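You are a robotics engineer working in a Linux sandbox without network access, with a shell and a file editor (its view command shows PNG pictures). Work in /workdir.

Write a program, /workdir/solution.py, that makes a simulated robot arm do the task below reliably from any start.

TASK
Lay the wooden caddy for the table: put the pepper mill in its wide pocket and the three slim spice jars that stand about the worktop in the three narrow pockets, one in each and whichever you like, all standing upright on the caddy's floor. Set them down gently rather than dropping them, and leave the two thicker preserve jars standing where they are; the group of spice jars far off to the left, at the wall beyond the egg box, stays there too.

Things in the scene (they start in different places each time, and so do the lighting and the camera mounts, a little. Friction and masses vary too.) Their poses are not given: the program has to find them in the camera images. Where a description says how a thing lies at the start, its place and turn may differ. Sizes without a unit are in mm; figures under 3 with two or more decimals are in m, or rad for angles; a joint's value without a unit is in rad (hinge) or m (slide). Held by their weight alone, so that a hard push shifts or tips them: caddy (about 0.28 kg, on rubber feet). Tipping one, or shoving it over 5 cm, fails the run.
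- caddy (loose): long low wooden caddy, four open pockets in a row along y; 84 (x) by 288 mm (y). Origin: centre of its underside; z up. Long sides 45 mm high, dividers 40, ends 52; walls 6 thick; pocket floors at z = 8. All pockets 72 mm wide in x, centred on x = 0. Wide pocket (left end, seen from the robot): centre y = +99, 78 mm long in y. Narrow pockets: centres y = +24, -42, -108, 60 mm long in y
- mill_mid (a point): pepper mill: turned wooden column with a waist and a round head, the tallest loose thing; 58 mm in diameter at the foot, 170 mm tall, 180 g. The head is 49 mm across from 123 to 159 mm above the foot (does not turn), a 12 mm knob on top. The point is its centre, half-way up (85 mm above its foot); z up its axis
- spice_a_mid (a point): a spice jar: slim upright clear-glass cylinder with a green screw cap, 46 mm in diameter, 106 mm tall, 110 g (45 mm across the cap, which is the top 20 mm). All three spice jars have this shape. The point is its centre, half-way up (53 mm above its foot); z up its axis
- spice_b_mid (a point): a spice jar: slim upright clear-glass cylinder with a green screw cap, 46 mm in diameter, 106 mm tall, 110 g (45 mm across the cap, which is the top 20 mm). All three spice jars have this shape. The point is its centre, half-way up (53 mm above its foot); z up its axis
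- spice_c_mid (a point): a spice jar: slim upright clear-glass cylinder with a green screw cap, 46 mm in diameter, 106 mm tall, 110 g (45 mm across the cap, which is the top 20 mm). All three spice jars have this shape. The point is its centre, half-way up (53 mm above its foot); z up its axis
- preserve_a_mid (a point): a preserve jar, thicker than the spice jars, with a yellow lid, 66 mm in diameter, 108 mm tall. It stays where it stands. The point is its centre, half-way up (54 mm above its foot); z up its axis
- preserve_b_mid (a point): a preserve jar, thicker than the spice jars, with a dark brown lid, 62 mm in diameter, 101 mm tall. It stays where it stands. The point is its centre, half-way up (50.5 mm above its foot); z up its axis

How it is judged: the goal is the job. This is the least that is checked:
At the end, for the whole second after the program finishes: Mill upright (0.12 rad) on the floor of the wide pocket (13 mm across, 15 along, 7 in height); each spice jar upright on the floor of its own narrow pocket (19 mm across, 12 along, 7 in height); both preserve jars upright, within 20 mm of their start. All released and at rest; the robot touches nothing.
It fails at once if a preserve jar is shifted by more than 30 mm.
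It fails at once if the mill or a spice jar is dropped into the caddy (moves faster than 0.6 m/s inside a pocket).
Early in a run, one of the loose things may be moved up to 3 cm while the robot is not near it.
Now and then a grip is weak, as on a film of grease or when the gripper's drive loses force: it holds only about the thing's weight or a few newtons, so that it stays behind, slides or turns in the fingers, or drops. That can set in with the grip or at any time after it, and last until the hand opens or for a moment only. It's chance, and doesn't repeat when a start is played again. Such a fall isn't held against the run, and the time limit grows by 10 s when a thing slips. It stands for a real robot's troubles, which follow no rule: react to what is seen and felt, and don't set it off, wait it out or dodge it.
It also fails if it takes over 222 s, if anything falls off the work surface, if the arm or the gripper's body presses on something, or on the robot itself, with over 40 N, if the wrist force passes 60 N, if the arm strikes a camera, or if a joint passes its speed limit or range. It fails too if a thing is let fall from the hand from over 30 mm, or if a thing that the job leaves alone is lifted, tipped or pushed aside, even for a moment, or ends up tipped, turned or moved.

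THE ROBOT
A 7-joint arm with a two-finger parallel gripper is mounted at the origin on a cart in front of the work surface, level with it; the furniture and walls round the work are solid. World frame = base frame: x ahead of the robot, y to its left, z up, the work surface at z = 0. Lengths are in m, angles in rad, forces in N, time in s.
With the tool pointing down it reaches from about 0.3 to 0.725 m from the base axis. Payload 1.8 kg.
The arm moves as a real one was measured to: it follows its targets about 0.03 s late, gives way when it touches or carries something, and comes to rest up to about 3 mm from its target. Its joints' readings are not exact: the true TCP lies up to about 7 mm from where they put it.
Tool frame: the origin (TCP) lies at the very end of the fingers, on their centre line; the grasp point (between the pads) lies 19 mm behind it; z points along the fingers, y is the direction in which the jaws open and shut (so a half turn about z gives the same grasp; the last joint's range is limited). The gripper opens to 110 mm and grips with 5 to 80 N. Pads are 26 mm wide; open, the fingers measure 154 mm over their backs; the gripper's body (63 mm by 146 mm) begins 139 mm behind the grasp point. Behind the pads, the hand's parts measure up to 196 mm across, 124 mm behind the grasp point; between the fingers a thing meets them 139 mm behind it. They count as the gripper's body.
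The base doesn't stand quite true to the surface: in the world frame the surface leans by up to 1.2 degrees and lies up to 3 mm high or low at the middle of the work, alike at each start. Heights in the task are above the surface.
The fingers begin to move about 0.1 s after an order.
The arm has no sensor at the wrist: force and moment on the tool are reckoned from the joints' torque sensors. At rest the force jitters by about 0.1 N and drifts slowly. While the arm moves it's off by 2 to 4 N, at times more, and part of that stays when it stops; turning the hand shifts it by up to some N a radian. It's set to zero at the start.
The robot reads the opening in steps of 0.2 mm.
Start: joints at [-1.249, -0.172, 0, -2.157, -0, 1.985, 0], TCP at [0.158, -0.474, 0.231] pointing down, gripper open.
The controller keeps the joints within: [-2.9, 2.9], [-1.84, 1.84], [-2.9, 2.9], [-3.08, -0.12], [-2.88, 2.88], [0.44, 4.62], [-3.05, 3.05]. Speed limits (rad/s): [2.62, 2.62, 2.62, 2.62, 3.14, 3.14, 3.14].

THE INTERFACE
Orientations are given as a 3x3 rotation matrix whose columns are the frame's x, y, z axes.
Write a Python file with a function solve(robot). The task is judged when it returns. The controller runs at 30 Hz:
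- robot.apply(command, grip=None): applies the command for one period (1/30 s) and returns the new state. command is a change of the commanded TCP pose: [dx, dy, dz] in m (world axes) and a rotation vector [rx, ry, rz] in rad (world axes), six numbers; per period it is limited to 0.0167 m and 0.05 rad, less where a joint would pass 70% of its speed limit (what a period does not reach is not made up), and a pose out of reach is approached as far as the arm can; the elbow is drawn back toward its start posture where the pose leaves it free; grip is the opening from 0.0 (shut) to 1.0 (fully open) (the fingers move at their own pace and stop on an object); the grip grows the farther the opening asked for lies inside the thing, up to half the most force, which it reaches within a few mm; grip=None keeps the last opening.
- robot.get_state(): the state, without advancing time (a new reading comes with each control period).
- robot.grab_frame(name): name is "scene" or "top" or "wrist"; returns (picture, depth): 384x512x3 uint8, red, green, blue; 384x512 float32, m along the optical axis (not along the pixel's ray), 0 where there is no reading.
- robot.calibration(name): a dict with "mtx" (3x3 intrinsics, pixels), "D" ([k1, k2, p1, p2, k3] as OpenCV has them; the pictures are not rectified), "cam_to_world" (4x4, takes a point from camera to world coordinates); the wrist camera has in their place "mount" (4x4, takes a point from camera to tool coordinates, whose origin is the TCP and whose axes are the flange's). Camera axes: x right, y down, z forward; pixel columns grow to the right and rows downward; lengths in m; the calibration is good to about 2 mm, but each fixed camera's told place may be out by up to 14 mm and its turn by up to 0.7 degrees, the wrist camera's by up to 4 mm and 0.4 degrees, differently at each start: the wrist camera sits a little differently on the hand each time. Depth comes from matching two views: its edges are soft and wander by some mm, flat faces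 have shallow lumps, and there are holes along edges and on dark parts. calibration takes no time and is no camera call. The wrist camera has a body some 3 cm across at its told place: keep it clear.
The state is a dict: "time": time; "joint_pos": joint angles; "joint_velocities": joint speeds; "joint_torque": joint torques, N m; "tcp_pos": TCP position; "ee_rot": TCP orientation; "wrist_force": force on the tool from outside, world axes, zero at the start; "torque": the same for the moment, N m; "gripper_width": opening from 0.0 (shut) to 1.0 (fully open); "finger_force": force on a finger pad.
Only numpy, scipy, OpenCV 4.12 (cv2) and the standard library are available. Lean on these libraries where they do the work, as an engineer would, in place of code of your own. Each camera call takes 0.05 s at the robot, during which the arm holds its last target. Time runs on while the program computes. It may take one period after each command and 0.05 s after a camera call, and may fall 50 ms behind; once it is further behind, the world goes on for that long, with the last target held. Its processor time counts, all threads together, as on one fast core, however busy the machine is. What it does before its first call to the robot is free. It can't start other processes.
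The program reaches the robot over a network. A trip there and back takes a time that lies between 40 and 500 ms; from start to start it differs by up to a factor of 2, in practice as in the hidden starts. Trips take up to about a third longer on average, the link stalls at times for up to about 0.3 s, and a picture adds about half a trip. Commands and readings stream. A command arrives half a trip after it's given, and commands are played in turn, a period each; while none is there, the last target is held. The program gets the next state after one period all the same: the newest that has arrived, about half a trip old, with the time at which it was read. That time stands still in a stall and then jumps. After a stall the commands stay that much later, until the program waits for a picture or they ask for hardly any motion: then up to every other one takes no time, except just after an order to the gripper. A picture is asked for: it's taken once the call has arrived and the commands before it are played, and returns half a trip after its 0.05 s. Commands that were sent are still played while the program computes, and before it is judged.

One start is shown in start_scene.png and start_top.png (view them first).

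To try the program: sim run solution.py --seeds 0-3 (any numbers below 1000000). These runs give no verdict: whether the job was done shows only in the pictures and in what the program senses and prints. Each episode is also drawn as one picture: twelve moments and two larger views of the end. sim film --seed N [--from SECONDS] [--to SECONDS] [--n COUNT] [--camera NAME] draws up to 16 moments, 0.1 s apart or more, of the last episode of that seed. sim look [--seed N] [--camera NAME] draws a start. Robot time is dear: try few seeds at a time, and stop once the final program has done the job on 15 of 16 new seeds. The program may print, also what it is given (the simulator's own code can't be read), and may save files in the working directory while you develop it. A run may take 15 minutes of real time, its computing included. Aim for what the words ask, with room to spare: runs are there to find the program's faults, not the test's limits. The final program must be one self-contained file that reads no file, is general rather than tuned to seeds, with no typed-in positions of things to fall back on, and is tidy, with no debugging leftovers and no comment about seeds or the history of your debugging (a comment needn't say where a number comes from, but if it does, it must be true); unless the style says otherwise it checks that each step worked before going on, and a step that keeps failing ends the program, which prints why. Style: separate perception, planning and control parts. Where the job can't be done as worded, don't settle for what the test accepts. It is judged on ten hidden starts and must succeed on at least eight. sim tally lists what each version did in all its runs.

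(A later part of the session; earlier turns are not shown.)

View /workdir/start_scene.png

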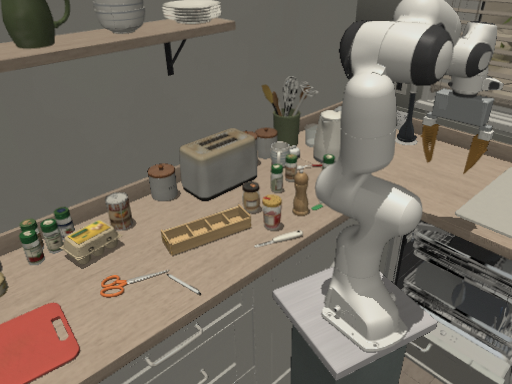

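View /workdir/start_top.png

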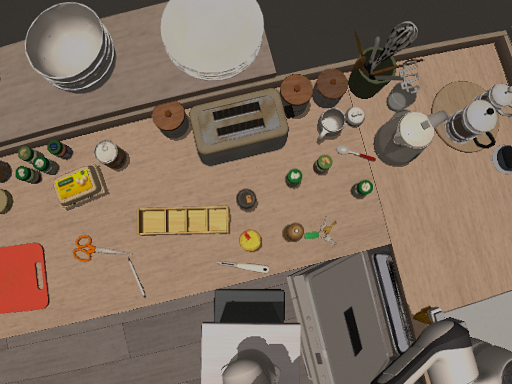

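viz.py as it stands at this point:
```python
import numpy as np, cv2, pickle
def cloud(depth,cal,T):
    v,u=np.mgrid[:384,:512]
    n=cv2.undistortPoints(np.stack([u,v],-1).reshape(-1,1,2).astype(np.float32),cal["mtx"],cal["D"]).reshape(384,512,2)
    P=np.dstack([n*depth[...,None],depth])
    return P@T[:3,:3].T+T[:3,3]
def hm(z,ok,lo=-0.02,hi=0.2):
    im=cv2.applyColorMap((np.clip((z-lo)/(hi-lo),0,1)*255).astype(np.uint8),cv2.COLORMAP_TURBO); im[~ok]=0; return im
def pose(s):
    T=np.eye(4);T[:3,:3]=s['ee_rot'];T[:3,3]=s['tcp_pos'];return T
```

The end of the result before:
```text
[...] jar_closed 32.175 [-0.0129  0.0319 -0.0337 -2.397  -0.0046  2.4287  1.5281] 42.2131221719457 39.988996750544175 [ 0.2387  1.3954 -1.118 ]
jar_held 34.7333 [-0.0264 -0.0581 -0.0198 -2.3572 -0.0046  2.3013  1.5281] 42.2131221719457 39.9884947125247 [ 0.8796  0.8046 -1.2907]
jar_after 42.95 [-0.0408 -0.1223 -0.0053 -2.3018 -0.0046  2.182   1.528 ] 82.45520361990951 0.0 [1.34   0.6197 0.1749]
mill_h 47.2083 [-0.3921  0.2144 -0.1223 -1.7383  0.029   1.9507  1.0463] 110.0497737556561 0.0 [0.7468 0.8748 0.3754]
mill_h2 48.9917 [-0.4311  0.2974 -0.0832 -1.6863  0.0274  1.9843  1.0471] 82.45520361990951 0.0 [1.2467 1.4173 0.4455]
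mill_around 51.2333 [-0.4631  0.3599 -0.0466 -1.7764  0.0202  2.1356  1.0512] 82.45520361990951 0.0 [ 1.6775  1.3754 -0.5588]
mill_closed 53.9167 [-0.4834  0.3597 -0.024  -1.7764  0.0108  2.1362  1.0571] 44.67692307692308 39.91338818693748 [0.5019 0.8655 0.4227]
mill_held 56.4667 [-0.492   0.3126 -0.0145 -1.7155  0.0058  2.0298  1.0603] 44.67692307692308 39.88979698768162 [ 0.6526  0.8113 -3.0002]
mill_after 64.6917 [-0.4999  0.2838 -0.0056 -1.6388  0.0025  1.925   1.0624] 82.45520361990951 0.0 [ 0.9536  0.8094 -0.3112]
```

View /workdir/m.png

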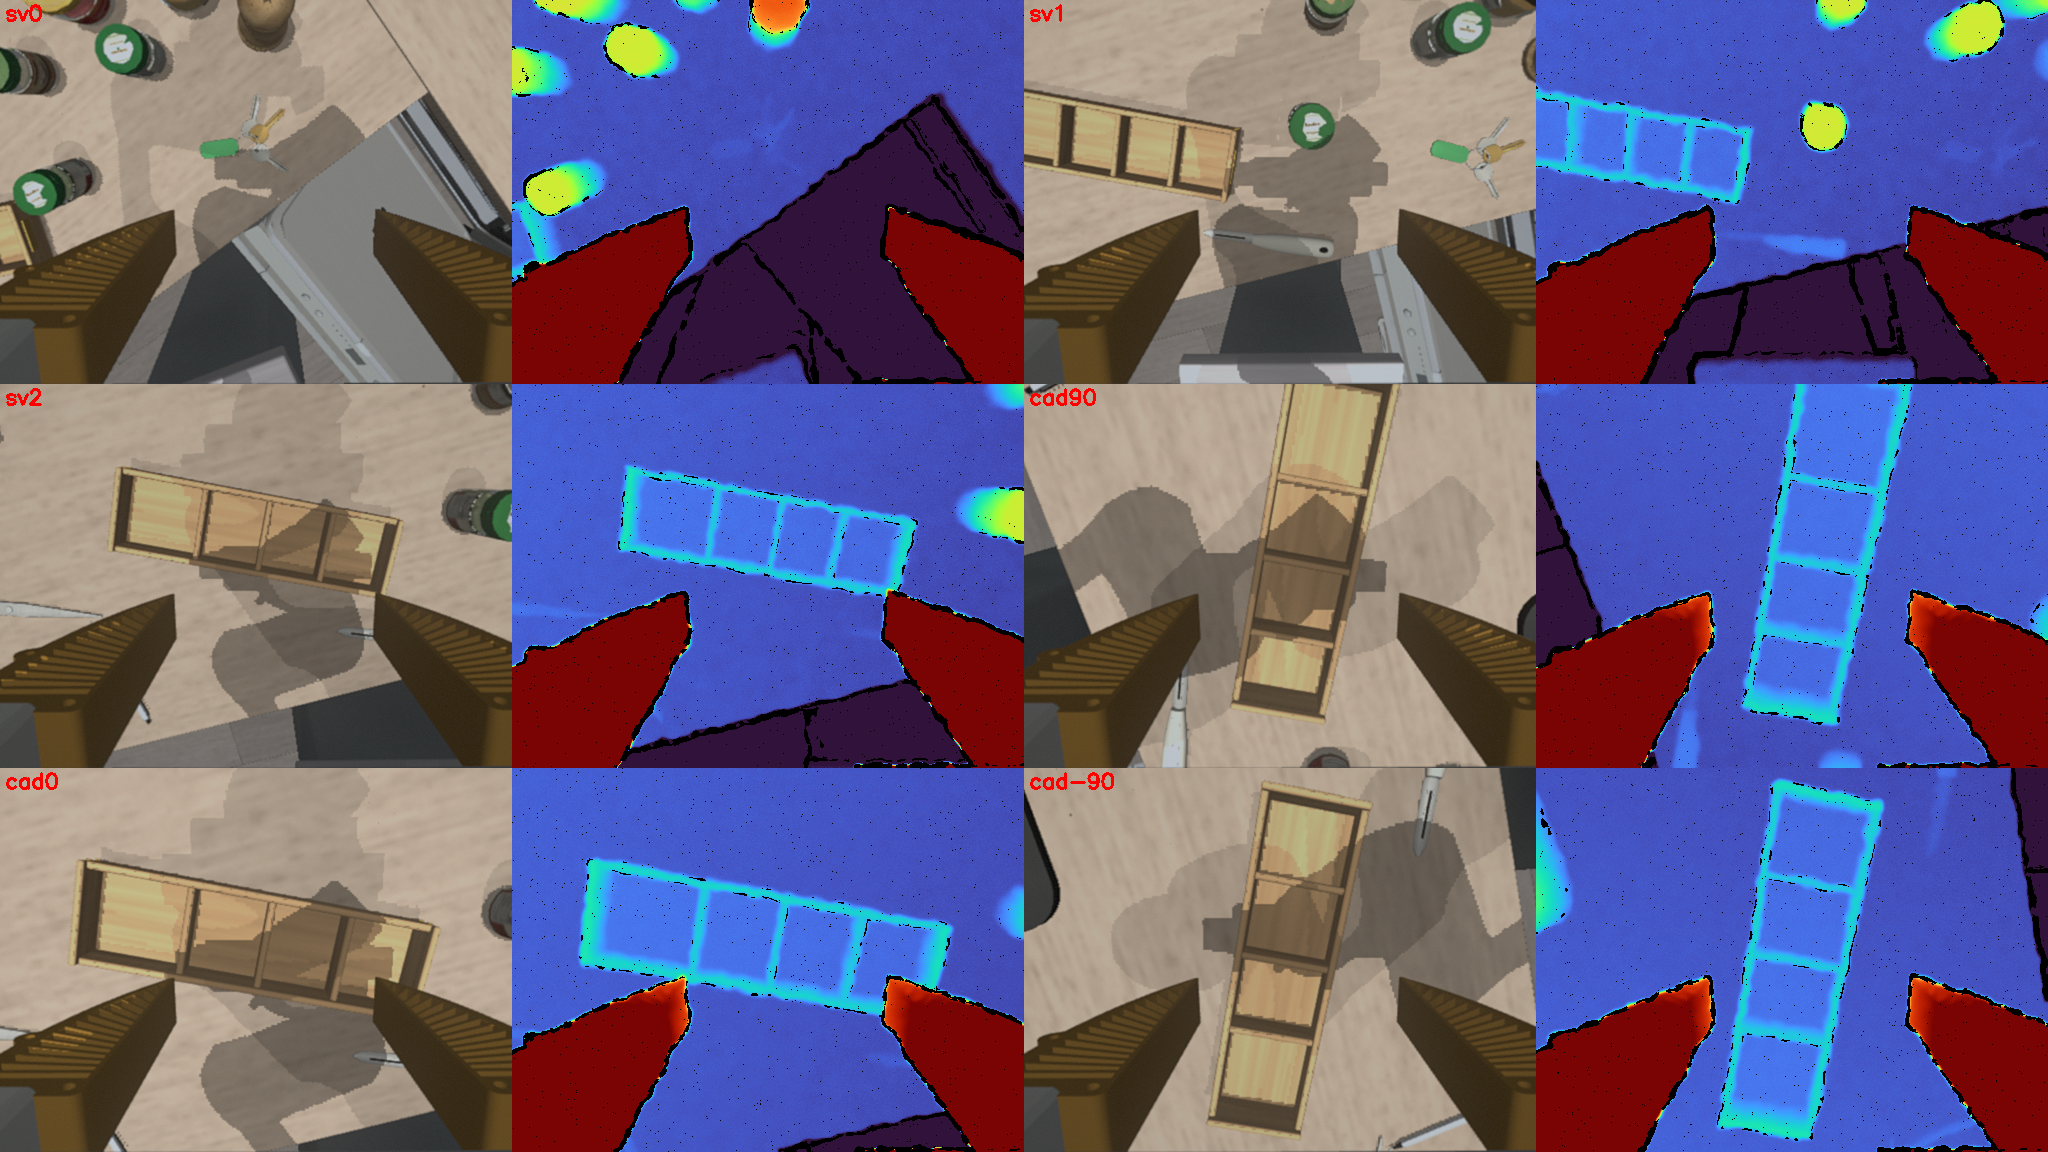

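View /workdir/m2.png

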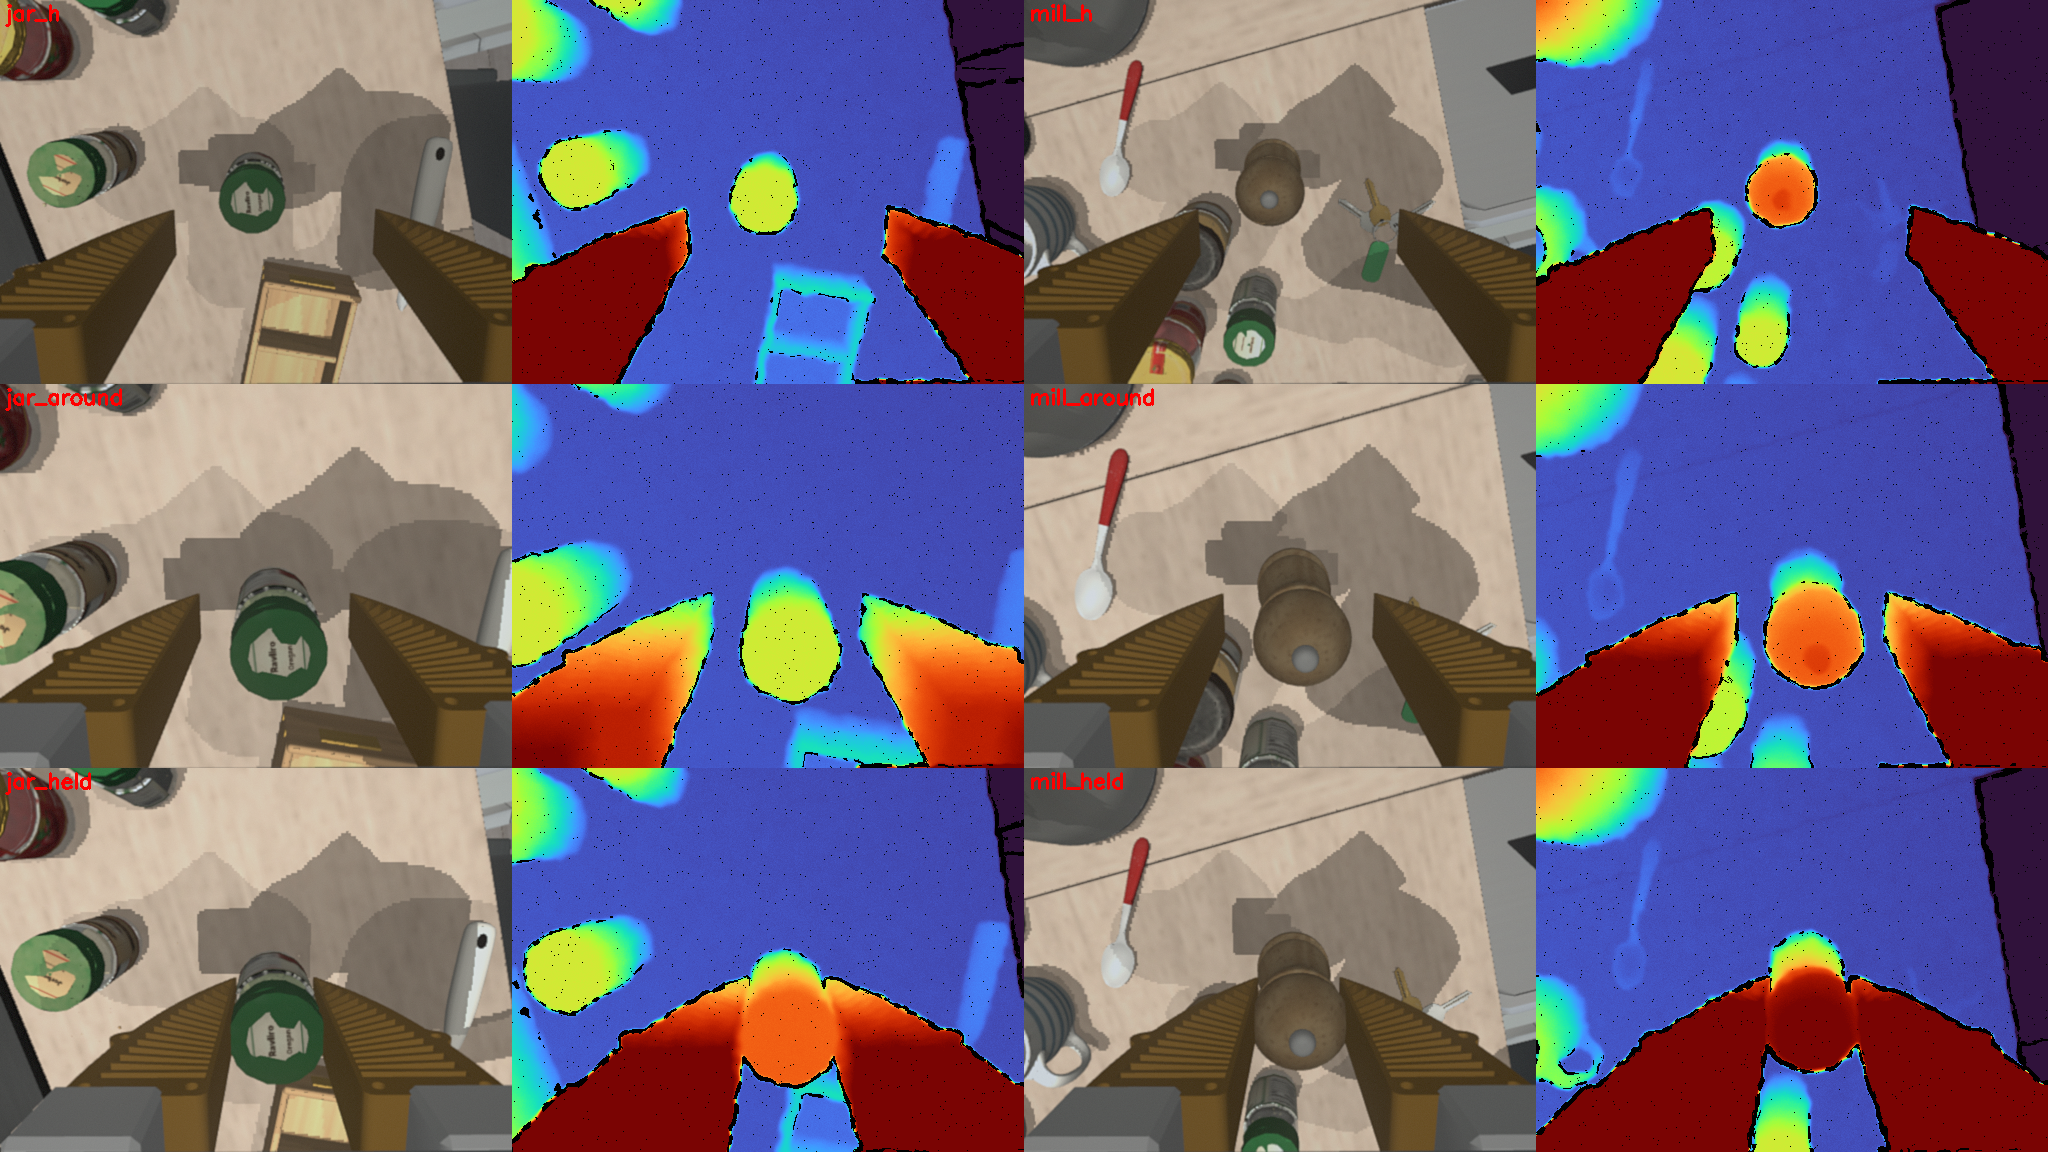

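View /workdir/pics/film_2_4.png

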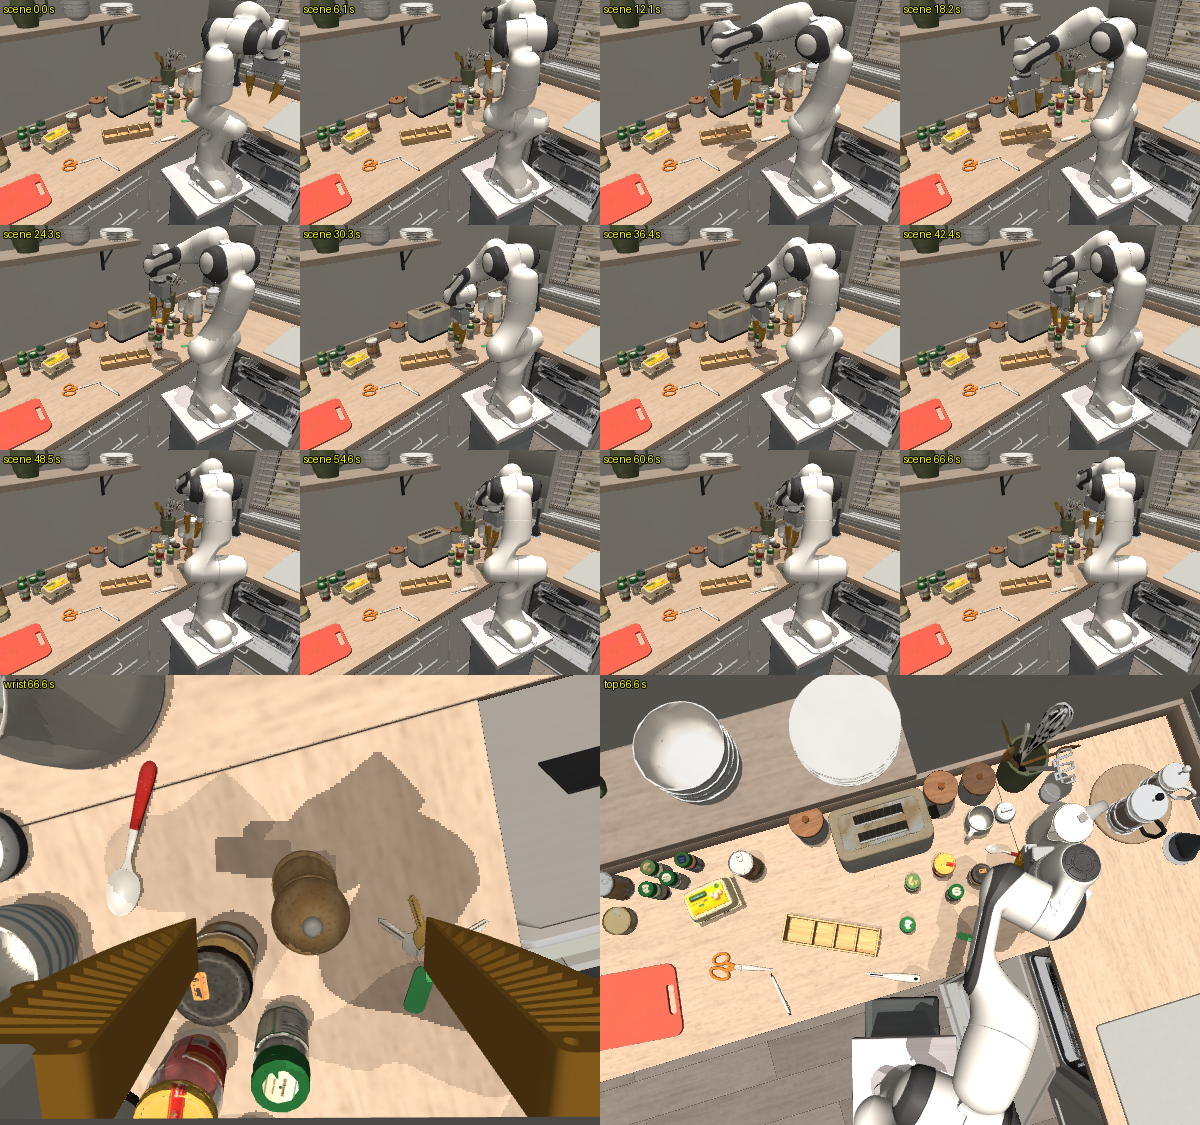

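```bash
cd /workdir; python3 -c "
from viz import *
from scipy.spatial.transform import Rotation as Ro
np.set_printoptions(precision=1,suppress=True,linewidth=200)
o=pickle.load(open('data/p1.pkl','rb'))
L=o['log']
for i,(tag,p,R,s) in enumerate(L):
    if (tag and i%5==0) or (not tag and i%25==0): print(i,tag,'%.2f'%s['time'],p*1e3,(s['tcp_pos']-p)*1e3,Ro.from_matrix(s['ee_rot']@R.T).as_rotvec()*1e3,s['wrist_force'],'%.1f %.1f'%(s['gripper_width']*110,s['finger_force']))
"
```

```bash
cd /workdir; python3 -c "
from viz import *
np.set_printoptions(precision=1,suppress=True,linewidth=200)
o=pickle.load(open('data/p1.pkl','rb'));c=o['cal']['wrist']
print(c)
def plane(P):
    Q=P[abs(P[:,2])<.03][::7];A=np.c_[Q[:,:2]-[.5,0],np.ones(len(Q))];k=np.ones(len(Q),bool)
    for t in (.012,.006,.004,.003,.003):
        w=np.linalg.lstsq(A[k],Q[k,2],rcond=None)[0];k=abs(A@w-Q[:,2])<t
    return w*1e3,np.std((A@w-Q[:,2])[k])*1e3
for tag,n,(im,d),s in o['frames']:
    if n!='wrist':
        P=cloud(d,o['cal'][n],o['cal'][n]['cam_to_world'])[d>0];print(tag,plane(P[(P[:,0]>.3)&(abs(P[:,1])<.6)]));continue
    P=cloud(d,c,pose(s)@c['mount'])[d>0];Tl=cloud(d,c,c['mount'])[d>0]
    w=s['gripper_width']*.055;r=[]
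    for sg in (1,-1):
        F=Tl[(Tl[:,2]>-.1)&(Tl[:,2]<-.04)&(abs(Tl[:,0])<.025)&(abs(Tl[:,1]*sg-w-.012)<.02)]
        r+=[np.median(F[abs(F[:,0])<.006,1])-sg*w, np.median(F[(F[:,1]*sg>w+.006)&(F[:,1]*sg<w+.016),0])]
    print(tag,plane(P),np.array(r)*1e3)
# mill profile
for tag,n,(im,d),s in o['frames']:
  if tag in('mill_around','mill_h','sv0'):
    P=cloud(d,c,pose(s)@c['mount'])[d>0];r=np.linalg.norm(P[:,:2]-[.5642,-.3114],axis=1)
    print(tag,[(round(z*1e3),round(np.median(r[k])*1e3)) for z in np.arange(.005,.175,.005) if (k:=(r<.035)&(abs(P[:,2]+.0024-z)<.0015)).sum()>3])
"
```

```text
0  0.00 [ 157.8 -473.3  230.4] [0. 0. 0.] [0. 0. 0.] [0. 0. 0.] 110.0 0.0
25  2.25 [ 160.2 -471.3  231. ] [-2.4 -2.  -0.6] [ 0.   0.  -7.7] [ 0.1  0.1 -0. ] 110.0 0.0
50  3.08 [ 264.1 -382.8  258.6] [-84.  -73.9 -22.3] [  -2.9    2.4 -268.7] [0.6 0.4 0.1] 110.0 0.0
75  3.92 [ 399.2 -267.7  294.5] [-80.4 -70.2 -22.2] [  -5.2   -0.6 -256.6] [2.  0.1 0.3] 110.0 0.0
100  5.73 [ 420.1 -248.9  300. ] [ 0.2 -1.7 -0. ] [-0.2 -4.3  0.1] [ 2.4  0.3 -0. ] 110.0 0.0
125  6.56 [438.5 -96.  300. ] [ -13.9 -127.8   -0.1] [  -1.6    0.  -193.6] [ 2.  -0.9  0.4] 110.0 0.0
150  7.40 [450.   0. 300.] [ -3.5 -34.6  -0.2] [ -2.7  -1.5 -47.5] [ 2.4 -0.2 -0.7] 110.0 0.0
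175  9.06 [450. 100. 275.] [ -1.2 -99.3  24.9] [ 2.3 -0.5  1.7] [ 3.1 -1.9  0.1] 110.0 0.0
200  9.89 [450. 200. 250.] [ -1.9 -34.    8. ] [ 1.9 -0.5  3.9] [ 3.   0.2 -0.5] 110.0 0.0
225  11.54 [451.7 200.  234.3] [-2.5 -1.1 15.8] [   0.9   -0.8 -262.5] [ 3.1  0.4 -0.2] 110.0 0.0
250  12.38 [456.8 200.  188.9] [-4.6 -1.1 31.9] [  -0.9    0.9 -532.9] [3.6 1.1 0.7] 110.0 0.0
275  13.20 [460.  200.  160.4] [-2.7 -1.4 15.3] [  -0.4    2.3 -250.3] [4.8 2.8 0.9] 110.0 0.0
300  14.86 [460. 200. 160.] [-0.8 -1.4  0.8] [ 1.8  2.5 85.8] [5.2 2.5 0.4] 110.0 0.0
325  15.69 [460. 200. 160.] [-0.6 -1.8  0.8] [  2.9   2.1 498.8] [3.8 2.  0.8] 110.0 0.0
350  16.52 [460. 200. 160.] [-0.4 -1.7  0.7] [  1.9   1.2 414.1] [ 4.   0.8 -0.5] 110.0 0.0
375  18.18 [460. 200. 160.] [-0.5 -1.   0.7] [1.7 1.1 4.8] [4.  0.3 0.5] 110.0 0.0
400  19.01 [460. 200. 160.] [-0.5 -1.1  0.8] [  2.5   0.9 389.5] [ 3.6 -0.7  0. ] 110.0 0.0
425  19.84 [460. 200. 160.] [-0.5 -1.   0.8] [  2.4   0.5 506.6] [ 1.8 -0.4  0.3] 110.0 0.0
450  20.68 [460. 200. 160.] [-0.5 -1.   0.7] [  1.1   0.7 105.3] [0.1 1.2 0.8] 110.0 0.0
475  22.32 [460. 200. 220.] [ -0.2  -0.9 -59. ] [ 0.6 -0.2  2. ] [-0.7  1.7 -0.4] 110.0 0.0
500  23.16 [472.4  53.4 220. ] [ -9.3 124.3  -0.2] [-1.9  1.5 -2. ] [ 1.1  2.7 -0.4] 110.0 0.0
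525  23.98 [478.  -12.  182.4] [-1.7 11.9 37.9] [ 0.2 -0.1 -2.6] [0.6 1.4 0.3] 110.0 0.0
550  25.66 [481.8 -14.5 149.8] [-2.7  1.   6.6] [-4.8 -3.1 -0.3] [ 0.3  1.4 -0. ] 110.0 0.0
575 jar_desc 27.30 [493.1 -21.9 130.3] [ 0.5 -1.6  0.7] [-5.1 -1.2 -0.2] [-0.   2.3  0.7] 82.5 0.0
580 jar_desc 27.48 [493.1 -22.  123. ] [ 0.5 -1.5  8. ] [-5.1 -1.2 -0.2] [0.1 2.3 0.9] 82.5 0.0
585 jar_desc 27.63 [493.1 -22.1 109.4] [ 0.4 -1.4 21.7] [-5.1 -1.2 -0.2] [0.1 2.4 0.9] 82.5 0.0
590 jar_desc 27.80 [493.2 -22.3  92.5] [ 0.4 -1.2 38.5] [-5.1 -1.2 -0.3] [0.1 2.3 0.7] 82.5 0.0
595 jar_desc 27.98 [493.2 -22.5  76.5] [-0.7 -0.9 52.1] [-4.7  1.3 -0.3] [0.1 0.8 0.9] 82.5 0.0
600 jar_desc 28.14 [493.2 -22.6  65.1] [-0.9 -1.  50. ] [-4.9  2.2 -0.2] [ 0.6  1.1 -0.3] 82.5 0.0
605 jar_desc 28.31 [493.3 -22.7  60.9] [-0.7 -1.1 37.1] [-5.1  2.5 -0.2] [1.2 0.5 1. ] 82.5 0.0
610 jar_desc 28.48 [493.3 -22.7  60.9] [-0.8 -1.3 20.4] [-5.1  2.5 -0.2] [ 1.4  1.  -0.6] 82.5 0.0
615 jar_desc 29.46 [493.3 -22.7  60.9] [ 0.  -1.5  0.3] [-5.   0.7 -0.2] [ 0.2  1.4 -0. ] 82.5 0.0
620 jar_close 29.63 [493.3 -22.7  60.9] [ 0.  -1.5  0.3] [-5.   0.7 -0.2] [-0.1  1.5 -0.2] 82.5 0.0
625 jar_close 29.80 [493.3 -22.7  60.9] [ 0.  -1.5  0.3] [-5.   0.7 -0.2] [-0.1  1.4 -0.3] 82.5 0.0
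630 jar_close 29.97 [493.3 -22.7  60.9] [ 0.  -1.5  0.3] [-5.   0.7 -0.2] [-0.1  1.2 -0.4] 82.5 0.0
635 jar_close 30.13 [493.3 -22.7  60.9] [ 0.  -1.5  0.3] [-4.9  0.7 -0.1] [-0.1  1.6 -0.2] 79.5 0.0
640 jar_close 30.29 [493.3 -22.7  60.9] [ 0.1 -1.5  0.4] [-4.8  0.4 -0.2] [ 0.6  1.5 -0.6] 42.2 40.0
645 jar_close 30.47 [493.3 -22.7  60.9] [ 0.1 -1.5  0.4] [-4.7  0.4 -0.2] [ 0.8  1.9 -1.4] 42.2 40.0
650 jar_close 30.63 [493.3 -22.7  60.9] [ 0.1 -1.5  0.4] [-4.6  0.4 -0.3] [ 0.6  2.2 -1.2] 42.2 40.0
655 jar_close 30.80 [493.3 -22.7  60.9] [ 0.1 -1.5  0.4] [-4.5  0.4 -0.3] [ 0.6  2.2 -1.2] 42.2 40.0
660 jar_close 30.97 [493.3 -22.7  60.9] [ 0.1 -1.5  0.3] [-4.4  0.4 -0.4] [ 0.6  2.1 -1.3] 42.2 40.0
665 jar_close 31.13 [493.3 -22.7  60.9] [ 0.1 -1.5  0.3] [-4.4  0.4 -0.4] [ 0.5  2.1 -1.4] 42.2 40.0
670 jar_close 31.30 [493.3 -22.7  60.9] [ 0.1 -1.5  0.3] [-4.3  0.4 -0.4] [ 0.5  2.  -1.3] 42.2 40.0
675 jar_lift 32.27 [493.3 -22.7  63. ] [ 0.1 -1.4 -1.7] [-4.1  0.4 -0.5] [ 0.2  1.4 -1.2] 42.2 40.0
680 jar_lift 32.45 [493.3 -22.7  74.4] [  0.1  -1.4 -13.2] [-4.1  0.4 -0.5] [ 0.2  1.5 -1.2] 42.2 40.0
685 jar_lift 32.62 [493.3 -22.7  91. ] [  0.1  -1.4 -29.7] [-4.1  0.4 -0.5] [ 0.3  1.6 -1.2] 42.2 40.0
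690 jar_lift 32.78 [493.3 -22.7 105.3] [  0.2  -1.4 -43.9] [-4.   0.2 -0.4] [-0.1  1.6 -2.5] 42.2 40.0
695 jar_lift 32.94 [493.3 -22.7 110.9] [  1.2  -1.2 -43.5] [-3.8 -3.9 -0.1] [ 1.4  0.1 -2.9] 42.2 40.0
700 jar_lift 33.12 [493.3 -22.7 110.9] [  1.3  -1.  -23.8] [-2.9 -4.8 -0.5] [ 0.6  1.8 -1.5] 42.2 40.0
705 jar_lift 33.28 [493.3 -22.7 110.9] [ 0.9 -0.8 -8. ] [-2.3 -4.  -0.4] [-0.2  2.1 -1. ] 42.2 40.0
710 jar_lift 33.45 [493.3 -22.7 110.9] [ 0.8 -0.8  0.1] [-2.  -3.2 -0.5] [ 1.7  1.8 -0.5] 42.2 40.0
715 jar_lift 33.62 [493.3 -22.7 110.9] [ 0.5 -0.8  0.2] [-2.1 -2.1 -0.4] [ 1.   0.8 -1.6] 42.2 40.0
720 jar_lift 33.78 [493.3 -22.7 110.9] [ 0.5 -0.8  0.2] [-2.1 -2.1 -0.4] [ 1.   0.6 -1.2] 42.2 40.0
725 jar_down 34.76 [493.3 -22.7 110.8] [ 0.5 -0.9  0.3] [-2.4 -2.1 -0.4] [ 1.   0.7 -1.4] 42.2 40.0
730 jar_down 34.93 [493.3 -22.7 107.1] [ 0.5 -0.9  4.1] [-2.4 -2.1 -0.4] [ 1.   0.8 -1.3] 42.2 40.0
735 jar_down 35.09 [493.3 -22.7  99. ] [ 0.5 -0.9 12.1] [-2.4 -2.1 -0.4] [ 1.   0.8 -1.3] 42.2 40.0
740 jar_down 35.27 [493.3 -22.7  88.9] [ 0.5 -0.9 22.3] [-2.4 -2.1 -0.4] [ 1.   0.7 -1.4] 42.2 40.0
745 jar_down 35.43 [493.3 -22.7  79.6] [-0.4 -0.8 30. ] [-2.3  0.8 -0.4] [ 0.4  1.2 -1.8] 42.2 40.0
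750 jar_down 35.59 [493.3 -22.7  73.9] [-0.7 -0.9 29.2] [-2.5  2.  -0.4] [ 0.9  0.8 -0.5] 42.2 40.0
755 jar_down 35.77 [493.3 -22.7  72.9] [-0.8 -0.9 19.1] [-2.7  2.6 -0.4] [-0.   1.6  0.1] 42.2 40.0
760 jar_down 35.93 [493.3 -22.7  72.9] [-0.7 -1.   9.2] [-3.   2.3 -0.3] [ 0.4  1.  -1.2] 42.2 40.0
765 jar_down 36.10 [493.3 -22.7  72.9] [-0.5 -1.   2.1] [-3.1  2.  -0.3] [ 1.1  2.1 -1.1] 42.2 40.0
770 jar_touch 36.27 [493.3 -22.7  72.3] [-0.4 -1.1  0.6] [-3.2  1.5 -0.3] [ 0.7  1.5 -0.9] 42.2 40.0
775 jar_touch 36.42 [493.3 -22.7  70.6] [-0.3 -1.1  2.3] [-3.2  1.2 -0.3] [ 1.3  1.2 -1.1] 42.2 40.0
780 jar_touch 36.60 [493.3 -22.7  68.9] [-0.3 -1.1  4. ] [-3.2  1.2 -0.3] [ 1.2  1.4 -1. ] 42.2 40.0
785 jar_touch 36.77 [493.3 -22.7  67.3] [-0.3 -1.1  5.6] [-3.2  1.2 -0.3] [ 1.2  1.3 -1.1] 42.2 40.0
790 jar_touch 36.93 [493.3 -22.7  65.6] [-0.5 -1.1  6.6] [-3.2  1.5 -0.3] [ 1.6  1.1 -1.1] 42.2 40.0
795 jar_touch 37.10 [493.3 -22.7  63.9] [-0.5 -1.1  6. ] [-3.2  1.6 -0.3] [ 0.7  1.4 -1.9] 42.2 40.0
800 jar_touch 37.27 [493.3 -22.7  62.3] [-0.4 -1.1  6.2] [-3.2  1.5 -0.3] [ 0.2  1.4 -0.9] 42.2 40.0
805 jar_touch 37.42 [493.3 -22.7  60.6] [-0.5 -1.1  6.3] [-3.2  1.5 -0.2] [ 1.1  1.7 -1.6] 42.2 40.0
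810 jar_touch 37.60 [493.3 -22.7  58.9] [-0.4 -1.1  6.1] [-3.2  1.5 -0.2] [ 0.9  2.  -1.2] 42.2 40.0
815 jar_touch 37.77 [493.3 -22.7  57.3] [-0.4 -1.1  6.2] [-3.2  1.5 -0.2] [ 1.1  1.1 -1.6] 42.2 40.0
820 jar_touch 37.93 [493.3 -22.7  55.9] [-0.4 -1.1  5.8] [-3.2  1.5 -0.2] [ 0.6  0.5 -1.6] 42.2 40.0
825 jar_touch 38.10 [493.3 -22.7  55.9] [-0.1 -1.1  5.3] [-3.3  0.7 -0.2] [-0.2  1.1  2.8] 42.2 40.0
830 jar_touch 38.27 [493.3 -22.7  55.9] [-0.2 -1.   5.2] [-3.3  0.8 -0.2] [-1.   0.6  6. ] 42.2 40.0
835 jar_touch 38.43 [493.3 -22.7  55.9] [-0.  -1.1  5.1] [-3.3  0.4 -0.1] [-1.   0.5  9.3] 42.2 40.0
840 jar_touch 38.60 [493.3 -22.7  55.9] [ 0.2 -1.1  5.1] [-3.3 -0.3 -0.2] [-1.   1.1  8.7] 42.2 40.0
845 jar_relax 38.77 [493.3 -22.7  56.1] [ 0.2 -1.1  5. ] [-3.3 -0.3 -0.2] [-0.9  1.2  8.6] 42.2 40.0
850 jar_relax 38.92 [493.3 -22.7  57.6] [ 0.2 -1.1  3.5] [-3.3 -0.3 -0.2] [-1.   1.1  8.4] 42.2 40.0
855 jar_relax 39.10 [493.3 -22.7  59.7] [ 0.2 -1.1  1.4] [-3.3 -0.3 -0.2] [-0.9  1.1  8.5] 42.2 40.0
860 jar_relax 39.27 [493.3 -22.7  60.9] [ 0.2 -1.1  0.2] [-3.3 -0.3 -0.2] [-1.   1.2  8.6] 42.2 40.0
865 jar_relax 39.43 [493.3 -22.7  60.9] [ 0.2 -1.1  0.1] [-3.3 -0.3 -0.2] [-1.   1.2  8.5] 42.2 40.0
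870 jar_relax 39.60 [493.3 -22.7  60.9] [ 0.3 -1.1  0.2] [-3.3 -0.5 -0.2] [-0.2  1.2  3.9] 42.2 40.0
875 jar_relax 39.77 [493.3 -22.7  60.9] [ 0.3 -1.1  0.3] [-3.3 -0.7 -0.2] [0.3 1.3 1.3] 42.2 40.0
880 jar_open 39.93 [493.3 -22.7  60.9] [ 0.3 -1.1  0.3] [-3.3 -0.7 -0.2] [0.3 1.3 1.2] 42.2 40.0
885 jar_open 40.10 [493.3 -22.7  60.9] [ 0.3 -1.1  0.3] [-3.2 -0.7 -0.2] [0.3 1.3 1.2] 42.2 40.0
890 jar_open 40.26 [493.3 -22.7  60.9] [ 0.3 -1.1  0.3] [-3.2 -0.7 -0.2] [0.3 1.4 1.1] 42.2 40.0
895 jar_open 40.43 [493.3 -22.7  60.9] [ 0.3 -1.1  0.3] [-3.2 -0.7 -0.3] [0.5 1.2 0.4] 43.9 3.2
900 jar_open 40.59 [493.3 -22.7  60.9] [ 0.3 -1.1  0.3] [-3.2 -0.7 -0.2] [0.9 0.9 0.3] 79.5 0.0
905 jar_open 40.77 [493.3 -22.7  60.9] [ 0.3 -1.1  0.3] [-3.2 -0.7 -0.3] [1.  0.9 0.3] 82.5 0.0
925  41.43 [493.3 -22.7 130.7] [  0.7  -1.1 -69. ] [-3.3 -1.8 -0.3] [ 0.2  0.7 -1.6] 82.5 0.0
950  43.08 [493.3 -22.7 156.5] [ 0.6 -1.1  0.2] [-3.2 -2.3 -0.7] [1.5 0.8 0. ] 82.5 0.0
975  43.92 [496.1 -38.  220. ] [ -0.7  14.1 -26.9] [-3.5 -7.4 -0.7] [0.8 1.5 1.3] 110.0 0.0
1000  44.74 [ 528.8 -213.4  220. ] [-24.8 130.1  -0. ] [-1.3 -3.4 -2.5] [0.8 2.3 0.1] 110.0 0.0
1025  45.58 [ 545.  -300.   218.2] [-6.1 27.4  1.1] [-7.6 -3.  -1.8] [1.5 2.2 0.1] 110.0 0.0
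1050  47.24 [ 545.1 -300.1  209.8] [ 0.2 -0.1  0.3] [ 1.  -0.2  2.2] [0.6 0.8 0.3] 110.0 0.0
1075  48.08 [ 563.7 -311.   185. ] [-9.1  4.8 10.4] [-1.   0.4  1.6] [0.8 1.6 0.2] 82.8 0.0
1080 mill_desc 49.06 [ 563.7 -311.   184.3] [ 0.8 -0.5  0.4] [-0.2 -1.9  2.1] [1.1 1.5 0.4] 82.5 0.0
1085 mill_desc 49.23 [ 563.7 -311.   177.1] [ 0.8 -0.4  7.6] [-0.2 -1.9  2.1] [1.2 1.7 0.3] 82.5 0.0
1090 mill_desc 49.39 [ 563.8 -311.1  163.6] [ 0.7 -0.3 21.2] [-0.2 -1.9  2.1] [1.4 1.6 0.6] 82.5 0.0
1095 mill_desc 49.56 [ 563.9 -311.3  146.9] [ 0.6 -0.2 37.8] [-0.2 -1.8  2.2] [1.8 1.7 0.5] 82.5 0.0
1100 mill_desc 49.73 [ 564.1 -311.4  131. ] [-0.6  0.5 50.8] [1.5 0.6 2.2] [0.2 1.4 1.6] 82.5 0.0
1105 mill_desc 49.89 [ 564.1 -311.4  119.7] [-0.5  0.4 48.3] [1.6 1.2 2.2] [ 1.   2.  -0.2] 82.5 0.0
1110 mill_desc 50.06 [ 564.2 -311.5  115.6] [-0.3  0.2 35.4] [1.5 1.4 2.1] [-0.1  0.2 -0. ] 82.5 0.0
1115 mill_desc 50.23 [ 564.2 -311.5  115.6] [-0.3  0.1 18.9] [1.4 1.3 2.1] [0.4 0.9 0.6] 82.5 0.0
1120 mill_desc 51.21 [ 564.2 -311.5  115.6] [ 0.3 -0.2 -0.1] [ 0.6 -0.1  2.1] [ 1.5  1.4 -0.6] 82.5 0.0
1125 mill_close 51.38 [ 564.2 -311.5  115.6] [ 0.3 -0.2 -0.1] [ 0.6 -0.1  2.1] [ 1.4  1.3 -0.5] 82.5 0.0
1130 mill_close 51.53 [ 564.2 -311.5  115.6] [ 0.3 -0.2 -0.1] [ 0.6 -0.1  2.1] [ 1.5  1.3 -0.4] 82.5 0.0
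1135 mill_close 51.71 [ 564.2 -311.5  115.6] [ 0.3 -0.2 -0.1] [ 0.6 -0.1  2.1] [ 1.5  1.3 -0.4] 82.5 0.0
1140 mill_close 51.88 [ 564.2 -311.5  115.6] [ 0.3 -0.2 -0.1] [ 0.6 -0.1  2.1] [ 1.5  1.3 -0.2] 79.5 0.0
1145 mill_close 52.04 [ 564.2 -311.5  115.6] [ 0.5 -0.3 -0.1] [ 0.4 -0.7  2.1] [ 0.   0.9 -0.8] 44.7 39.9
1150 mill_close 52.21 [ 564.2 -311.5  115.6] [ 0.5 -0.3 -0.1] [ 0.4 -0.6  2.1] [ 0.6  1.  -0.1] 44.7 39.9
1155 mill_close 52.37 [ 564.2 -311.5  115.6] [ 0.5 -0.3 -0.1] [ 0.4 -0.6  2.1] [0.4 0.8 0.3] 44.7 39.9
1160 mill_close 52.54 [ 564.2 -311.5  115.6] [ 0.5 -0.3 -0.1] [ 0.4 -0.6  2.1] [0.5 0.8 0.3] 44.7 39.9
1165 mill_close 52.71 [ 564.2 -311.5  115.6] [ 0.5 -0.3 -0.1] [ 0.4 -0.6  2.1] [0.6 0.8 0.4] 44.7 39.9
1170 mill_close 52.88 [ 564.2 -311.5  115.6] [ 0.5 -0.3 -0.1] [ 0.5 -0.6  2.1] [0.5 0.8 0.4] 44.7 39.9
1175 mill_close 53.04 [ 564.2 -311.5  115.6] [ 0.5 -0.3 -0.1] [ 0.5 -0.5  2.1] [0.5 0.7 0.5] 44.7 39.9
1180 mill_lift 54.02 [ 564.2 -311.5  117.7] [ 0.5 -0.3 -2.2] [ 0.5 -0.6  2.1] [0.5 0.8 0.4] 44.7 39.9
1185 mill_lift 54.19 [ 564.2 -311.5  129.1] [  0.5  -0.3 -13.6] [ 0.5 -0.6  2.1] [0.4 0.9 0.4] 44.7 39.9
1190 mill_lift 54.35 [ 564.2 -311.5  145.7] [  0.5  -0.3 -30.2] [ 0.5 -0.6  2.1] [0.4 1.  0.4] 44.7 39.9
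1195 mill_lift 54.52 [ 564.2 -311.5  160. ] [  0.5  -0.3 -44.4] [ 0.4 -0.7  2.1] [ 0.6  0.8 -1.7] 44.7 39.9
1200 mill_lift 54.69 [ 564.2 -311.5  165.6] [  1.3  -0.8 -44.8] [-1.5 -3.4  2.1] [ 0.8  2.9 -3.9] 44.7 39.9
1205 mill_lift 54.86 [ 564.2 -311.5  165.6] [  1.2  -0.7 -25.6] [-1.6 -4.3  2.1] [ 1.1  1.7 -2.7] 44.7 39.9
1210 mill_lift 55.02 [ 564.2 -311.5  165.6] [ 0.9 -0.5 -9.3] [-1.1 -3.7  2.2] [ 1.7  0.8 -3. ] 44.7 39.9
1215 mill_lift 55.19 [ 564.2 -311.5  165.6] [ 1.  -0.6 -1.2] [-0.7 -2.9  2.2] [ 0.8  0.7 -1.7] 44.7 39.9
1220 mill_lift 55.36 [ 564.2 -311.5  165.6] [ 0.7 -0.4 -0.9] [-0.3 -1.9  2.2] [ 0.3  1.  -3.2] 44.7 39.9
1225 mill_lift 55.52 [ 564.2 -311.5  165.6] [ 0.7 -0.4 -0.9] [-0.2 -1.8  2.2] [ 0.4  0.8 -3. ] 44.7 39.9
1230 mill_down 56.50 [ 564.2 -311.5  165.5] [ 0.7 -0.4 -0.8] [-0.2 -1.8  2.2] [ 0.6  0.8 -2.9] 44.7 39.9
1235 mill_down 56.67 [ 564.2 -311.5  161.7] [ 0.7 -0.4  2.9] [-0.2 -1.8  2.2] [ 0.6  0.7 -3. ] 44.7 39.9
1240 mill_down 56.83 [ 564.2 -311.5  153.6] [ 0.7 -0.4 11. ] [-0.2 -1.8  2.2] [ 0.7  0.6 -2.9] 44.7 39.9
1245 mill_down 57.01 [ 564.2 -311.5  143.5] [ 0.7 -0.4 21.1] [-0.2 -1.8  2.2] [ 0.7  0.7 -3. ] 44.7 39.9
1250 mill_down 57.17 [ 564.2 -311.5  134.3] [-0.1  0.  28.9] [1.1 0.4 2.2] [-0.1  0.6 -1. ] 44.7 39.9
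1255 mill_down 57.33 [ 564.2 -311.5  128.6] [-0.4  0.2 27.5] [1.9 1.9 2.1] [ 1.2  1.3 -1.3] 44.7 39.9
1260 mill_down 57.51 [ 564.2 -311.5  127.6] [-0.3  0.1 17.4] [1.9 2.1 2.1] [ 0.6  1.5 -2. ] 44.7 39.9
1265 mill_down 57.67 [ 564.2 -311.5  127.6] [-0.3  0.1  8.3] [1.7 1.8 2.1] [-0.   0.7 -1.3] 44.7 39.9
1270 mill_down 57.84 [ 564.2 -311.5  127.6] [-0.2  0.1  0.7] [1.6 1.7 2.1] [ 1.4  1.4 -2.8] 44.7 39.9
1275 mill_touch 58.01 [ 564.2 -311.5  126.9] [-0.1 -0.  -0.6] [1.3 1.1 2.1] [ 0.6  1.3 -1.4] 44.7 39.9
1280 mill_touch 58.17 [ 564.2 -311.5  125.2] [-0.  -0.1  1.1] [1.2 0.9 2.1] [ 0.3  0.8 -1.3] 44.7 39.9
1285 mill_touch 58.34 [ 564.2 -311.5  123.6] [-0.  -0.   2.8] [1.2 0.9 2.1] [-0.   0.6 -1.4] 44.7 39.9
1290 mill_touch 58.51 [ 564.2 -311.5  121.9] [-0.  -0.   4.4] [1.2 0.9 2.1] [ 0.2  0.6 -1.4] 44.7 39.9
1295 mill_touch 58.67 [ 564.2 -311.5  120.2] [-0.3  0.1  5.4] [1.4 1.2 2.1] [ 0.5  1.2 -1.1] 44.7 39.9
1300 mill_touch 58.84 [ 564.2 -311.5  118.6] [-0.2  0.1  4.9] [1.4 1.3 2.1] [ 0.7  1.8 -1.1] 44.7 39.9
1305 mill_touch 59.01 [ 564.2 -311.5  116.9] [-0.2  0.   5. ] [1.3 1.2 2.1] [-0.2  0.8 -1.2] 44.7 39.9
1310 mill_touch 59.17 [ 564.2 -311.5  115.2] [-0.3  0.1  5.1] [1.3 1.2 2.1] [ 0.5  1.8 -1.1] 44.7 39.9
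1315 mill_touch 59.34 [ 564.2 -311.5  113.6] [-0.2  0.1  5. ] [1.3 1.2 2.1] [ 0.9  0.9 -1.1] 44.7 39.9
1320 mill_touch 59.51 [ 564.2 -311.5  111.9] [-0.2  0.1  5. ] [1.3 1.2 2.1] [ 1.2  1.7 -1.8] 44.7 39.9
1325 mill_touch 59.67 [ 564.2 -311.5  110.6] [-0.2 -0.   5. ] [1.  1.1 2.2] [0.8 1.4 0.2] 44.7 39.9
1330 mill_touch 59.84 [ 564.2 -311.5  110.6] [-0.2 -0.2  4.9] [0.9 0.9 2. ] [0.3 1.3 1.9] 44.7 39.9
1335 mill_touch 60.01 [ 564.2 -311.5  110.6] [-0.2 -0.3  4.8] [0.7 0.7 2. ] [-0.3  1.6  4.7] 44.7 39.9
1340 mill_touch 60.17 [ 564.2 -311.5  110.6] [-0.3 -0.4  4.7] [0.5 0.6 2. ] [-0.8  2.   7.7] 44.7 40.0
1345 mill_touch 60.34 [ 564.2 -311.5  110.6] [-0.2 -0.4  4.7] [0.4 0.6 2. ] [-0.9  2.   7.9] 44.7 40.0
1350 mill_relax 60.50 [ 564.2 -311.5  110.7] [-0.2 -0.4  4.5] [0.4 0.6 2. ] [-1.   2.   7.8] 44.7 40.0
1355 mill_relax 60.67 [ 564.2 -311.5  112.2] [-0.2 -0.4  3. ] [0.4 0.6 2.1] [-1.   1.9  8. ] 44.7 40.0
1360 mill_relax 60.84 [ 564.2 -311.5  114.3] [-0.2 -0.4  0.9] [0.5 0.6 2.1] [-1.   1.9  8. ] 44.7 40.0
1365 mill_relax 61.01 [ 564.2 -311.5  115.5] [-0.2 -0.4 -0.3] [0.5 0.6 2.1] [-1.1  1.9  7.9] 44.7 40.0
1370 mill_relax 61.17 [ 564.2 -311.5  115.6] [-0.2 -0.4 -0.3] [0.4 0.5 2.1] [-1.   1.9  6.8] 44.7 39.9
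1375 mill_relax 61.34 [ 564.2 -311.5  115.6] [-0.1 -0.4 -0.1] [0.4 0.3 2.2] [-0.7  1.8  3.6] 44.7 39.9
1380 mill_relax 61.50 [ 564.2 -311.5  115.6] [-0.1 -0.3 -0.1] [0.3 0.2 2.2] [-0.7  1.5  1.7] 44.7 39.9
1385 mill_open 61.67 [ 564.2 -311.5  115.6] [-0.1 -0.3 -0. ] [0.3 0.2 2.2] [-0.7  1.3  1.6] 44.7 39.9
1390 mill_open 61.83 [ 564.2 -311.5  115.6] [-0.1 -0.3 -0.1] [0.3 0.2 2.2] [-0.7  1.3  1.5] 44.7 39.9
1395 mill_open 62.01 [ 564.2 -311.5  115.6] [-0.1 -0.3 -0. ] [0.3 0.2 2.2] [-0.7  1.5  1.6] 44.7 39.9
1400 mill_open 62.17 [ 564.2 -311.5  115.6] [-0.1 -0.3 -0.1] [0.3 0.2 2.2] [-0.6  1.2  1.2] 46.5 5.0
1405 mill_open 62.33 [ 564.2 -311.5  115.6] [ 0.1 -0.1 -0. ] [ 0.3 -0.1  2.2] [0.2 1.2 0.7] 79.8 0.0
1410 mill_open 62.50 [ 564.2 -311.5  115.6] [ 0.1 -0.2 -0. ] [ 0.3 -0.1  2. ] [0.1 0.7 0.7] 82.5 0.0
1425  63.01 [ 564.2 -311.5  160.2] [  0.1  -0.2 -44.7] [ 0.4 -0.1  2. ] [-0.1  0.6  0.9] 82.5 0.0
1450  64.66 [ 564.2 -311.5  210. ] [ 0.9 -0.5  0.3] [-0.5 -2.5  2.2] [ 1.1  0.7 -0.5] 82.5 0.0
```

```text
{'mtx': array([[421.3,   0. , 264.6],
       [  0. , 421.3, 193.4],
       [  0. ,   0. ,   1. ]]), 'D': array([-0.,  0.,  0.,  0.,  0.]), 'mount': array([[ 0. , -1. , -0.2,  0.1],
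       [ 1. ,  0. ,  0. , -0. ],
       [-0. , -0.2,  1. , -0.2],
       [ 0. ,  0. ,  0. ,  1. ]])}
top (array([ -2.4,   8.9, -12.2]), np.float64(1.6799753022841881))
scene (array([-3.5, -0.9,  0.5]), np.float64(1.646651326778448))
sv0 (array([ 8.3,  3.3, -0.7]), np.float64(1.0697667040378753)) [ 0.4 13.9 -0.  13.5]
sv1 (array([ 7.7,  8. , -0.4]), np.float64(1.053421518903426)) [ 0.3 13.9  0.1 13.6]
sv2 (array([ 5.2, 13.1, -2. ]), np.float64(0.9643351552803158)) [ 0.3 13.9  0.  13.5]
cad90 (array([ 7.4, 11.5, -1.3]), np.float64(0.8522475914698255)) [ 0.3 14.   0.  13.4]
cad0 (array([ 5.6, 13.9, -1.8]), np.float64(0.8439147167812185)) [ 0.3 13.8  0.1 13.6]
cad-90 (array([ 7.5, 15.6, -2.1]), np.float64(0.8640487876825388)) [ 0.4 14.   0.  13.4]
jar_h (array([10. , 10.8, -0.3]), np.float64(0.8517131503681872)) [ 0.5 14.  -0.  13.5]
jar_h2 (array([10.1, 10.8, -0.4]), np.float64(0.8300832736468452)) [ 0.2 14.1  0.1 13.3]
jar_around (array([10.1, 10.4, -0.5]), np.float64(0.7597614137754458)) [ 0.2 14.  -0.1 13.5]
jar_closed (array([ 9.9, 10.9, -0.4]), np.float64(0.7553419392526441)) [-0.4 13.9  0.7 13.6]
jar_held (array([10.1, 10.5, -0.4]), np.float64(0.8047930423227035)) [-0.3 13.8  0.7 13.7]
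jar_after (array([10. , 10.6, -0.4]), np.float64(0.8618618061637927)) [ 0.2 14.1  0.2 13.5]
mill_h (array([11.1,  6.1, -0.9]), np.float64(0.9557128760421906)) [ 0.3 13.8 -0.  13.5]
mill_h2 (array([11.3,  6.2, -1. ]), np.float64(0.9083554921448985)) [ 0.1 14.   0.2 13.3]
mill_around (array([11.3,  6.3, -0.9]), np.float64(0.8396989515998325)) [-0.1 14.   0.1 13.4]
mill_closed (array([11.2,  6.5, -0.9]), np.float64(0.8339441769786453)) [-0.1 14.1  0.3 13.8]
mill_held (array([11.6,  6.6, -0.8]), np.float64(0.8987782028384922)) [ 0.  14.   0.2 13.8]
mill_after (array([11.5,  6.2, -1. ]), np.float64(0.9467116297457373)) [ 0.1 14.   0.  13.3]
sv0 [(5, 27), (10, 26), (15, 26), (20, 26), (25, 28), (30, 25), (35, 27), (40, 28), (45, 27), (50, 26), (55, 25), (60, 24), (65, 23), (70, 22), (75, 23), (80, 20), (85, 22), (90, 23), (95, 26), (105, 22), (110, 24), (115, 25), (120, 25), (125, 23), (130, 24), (135, 23), (140, 24), (145, 23), (150, 20), (155, 16), (160, 10)]
mill_h [(5, 25), (10, 25), (15, 25), (20, 23), (25, 23), (30, 23), (35, 22), (40, 22), (45, 21), (50, 20), (55, 19), (60, 18), (65, 17), (70, 18), (75, 18), (80, 18), (85, 18), (90, 19), (95, 19), (100, 19), (105, 20), (110, 24), (115, 21), (120, 21), (125, 26), (130, 21), (135, 23), (140, 22), (145, 21), (150, 19), (155, 16), (160, 10), (165, 6), (170, 3)]
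mill_around [(5, 25), (10, 23), (15, 22), (20, 22), (25, 22), (30, 22), (35, 22), (40, 22), (45, 21), (50, 20), (55, 19), (60, 19), (65, 17), (70, 16), (75, 16), (80, 16), (85, 16), (90, 17), (95, 18), (100, 18), (105, 19), (110, 19), (115, 20), (120, 20), (125, 20), (130, 21), (135, 22), (140, 22), (145, 21), (150, 18), (155, 15), (160, 9), (165, 6), (170, 3)]
```

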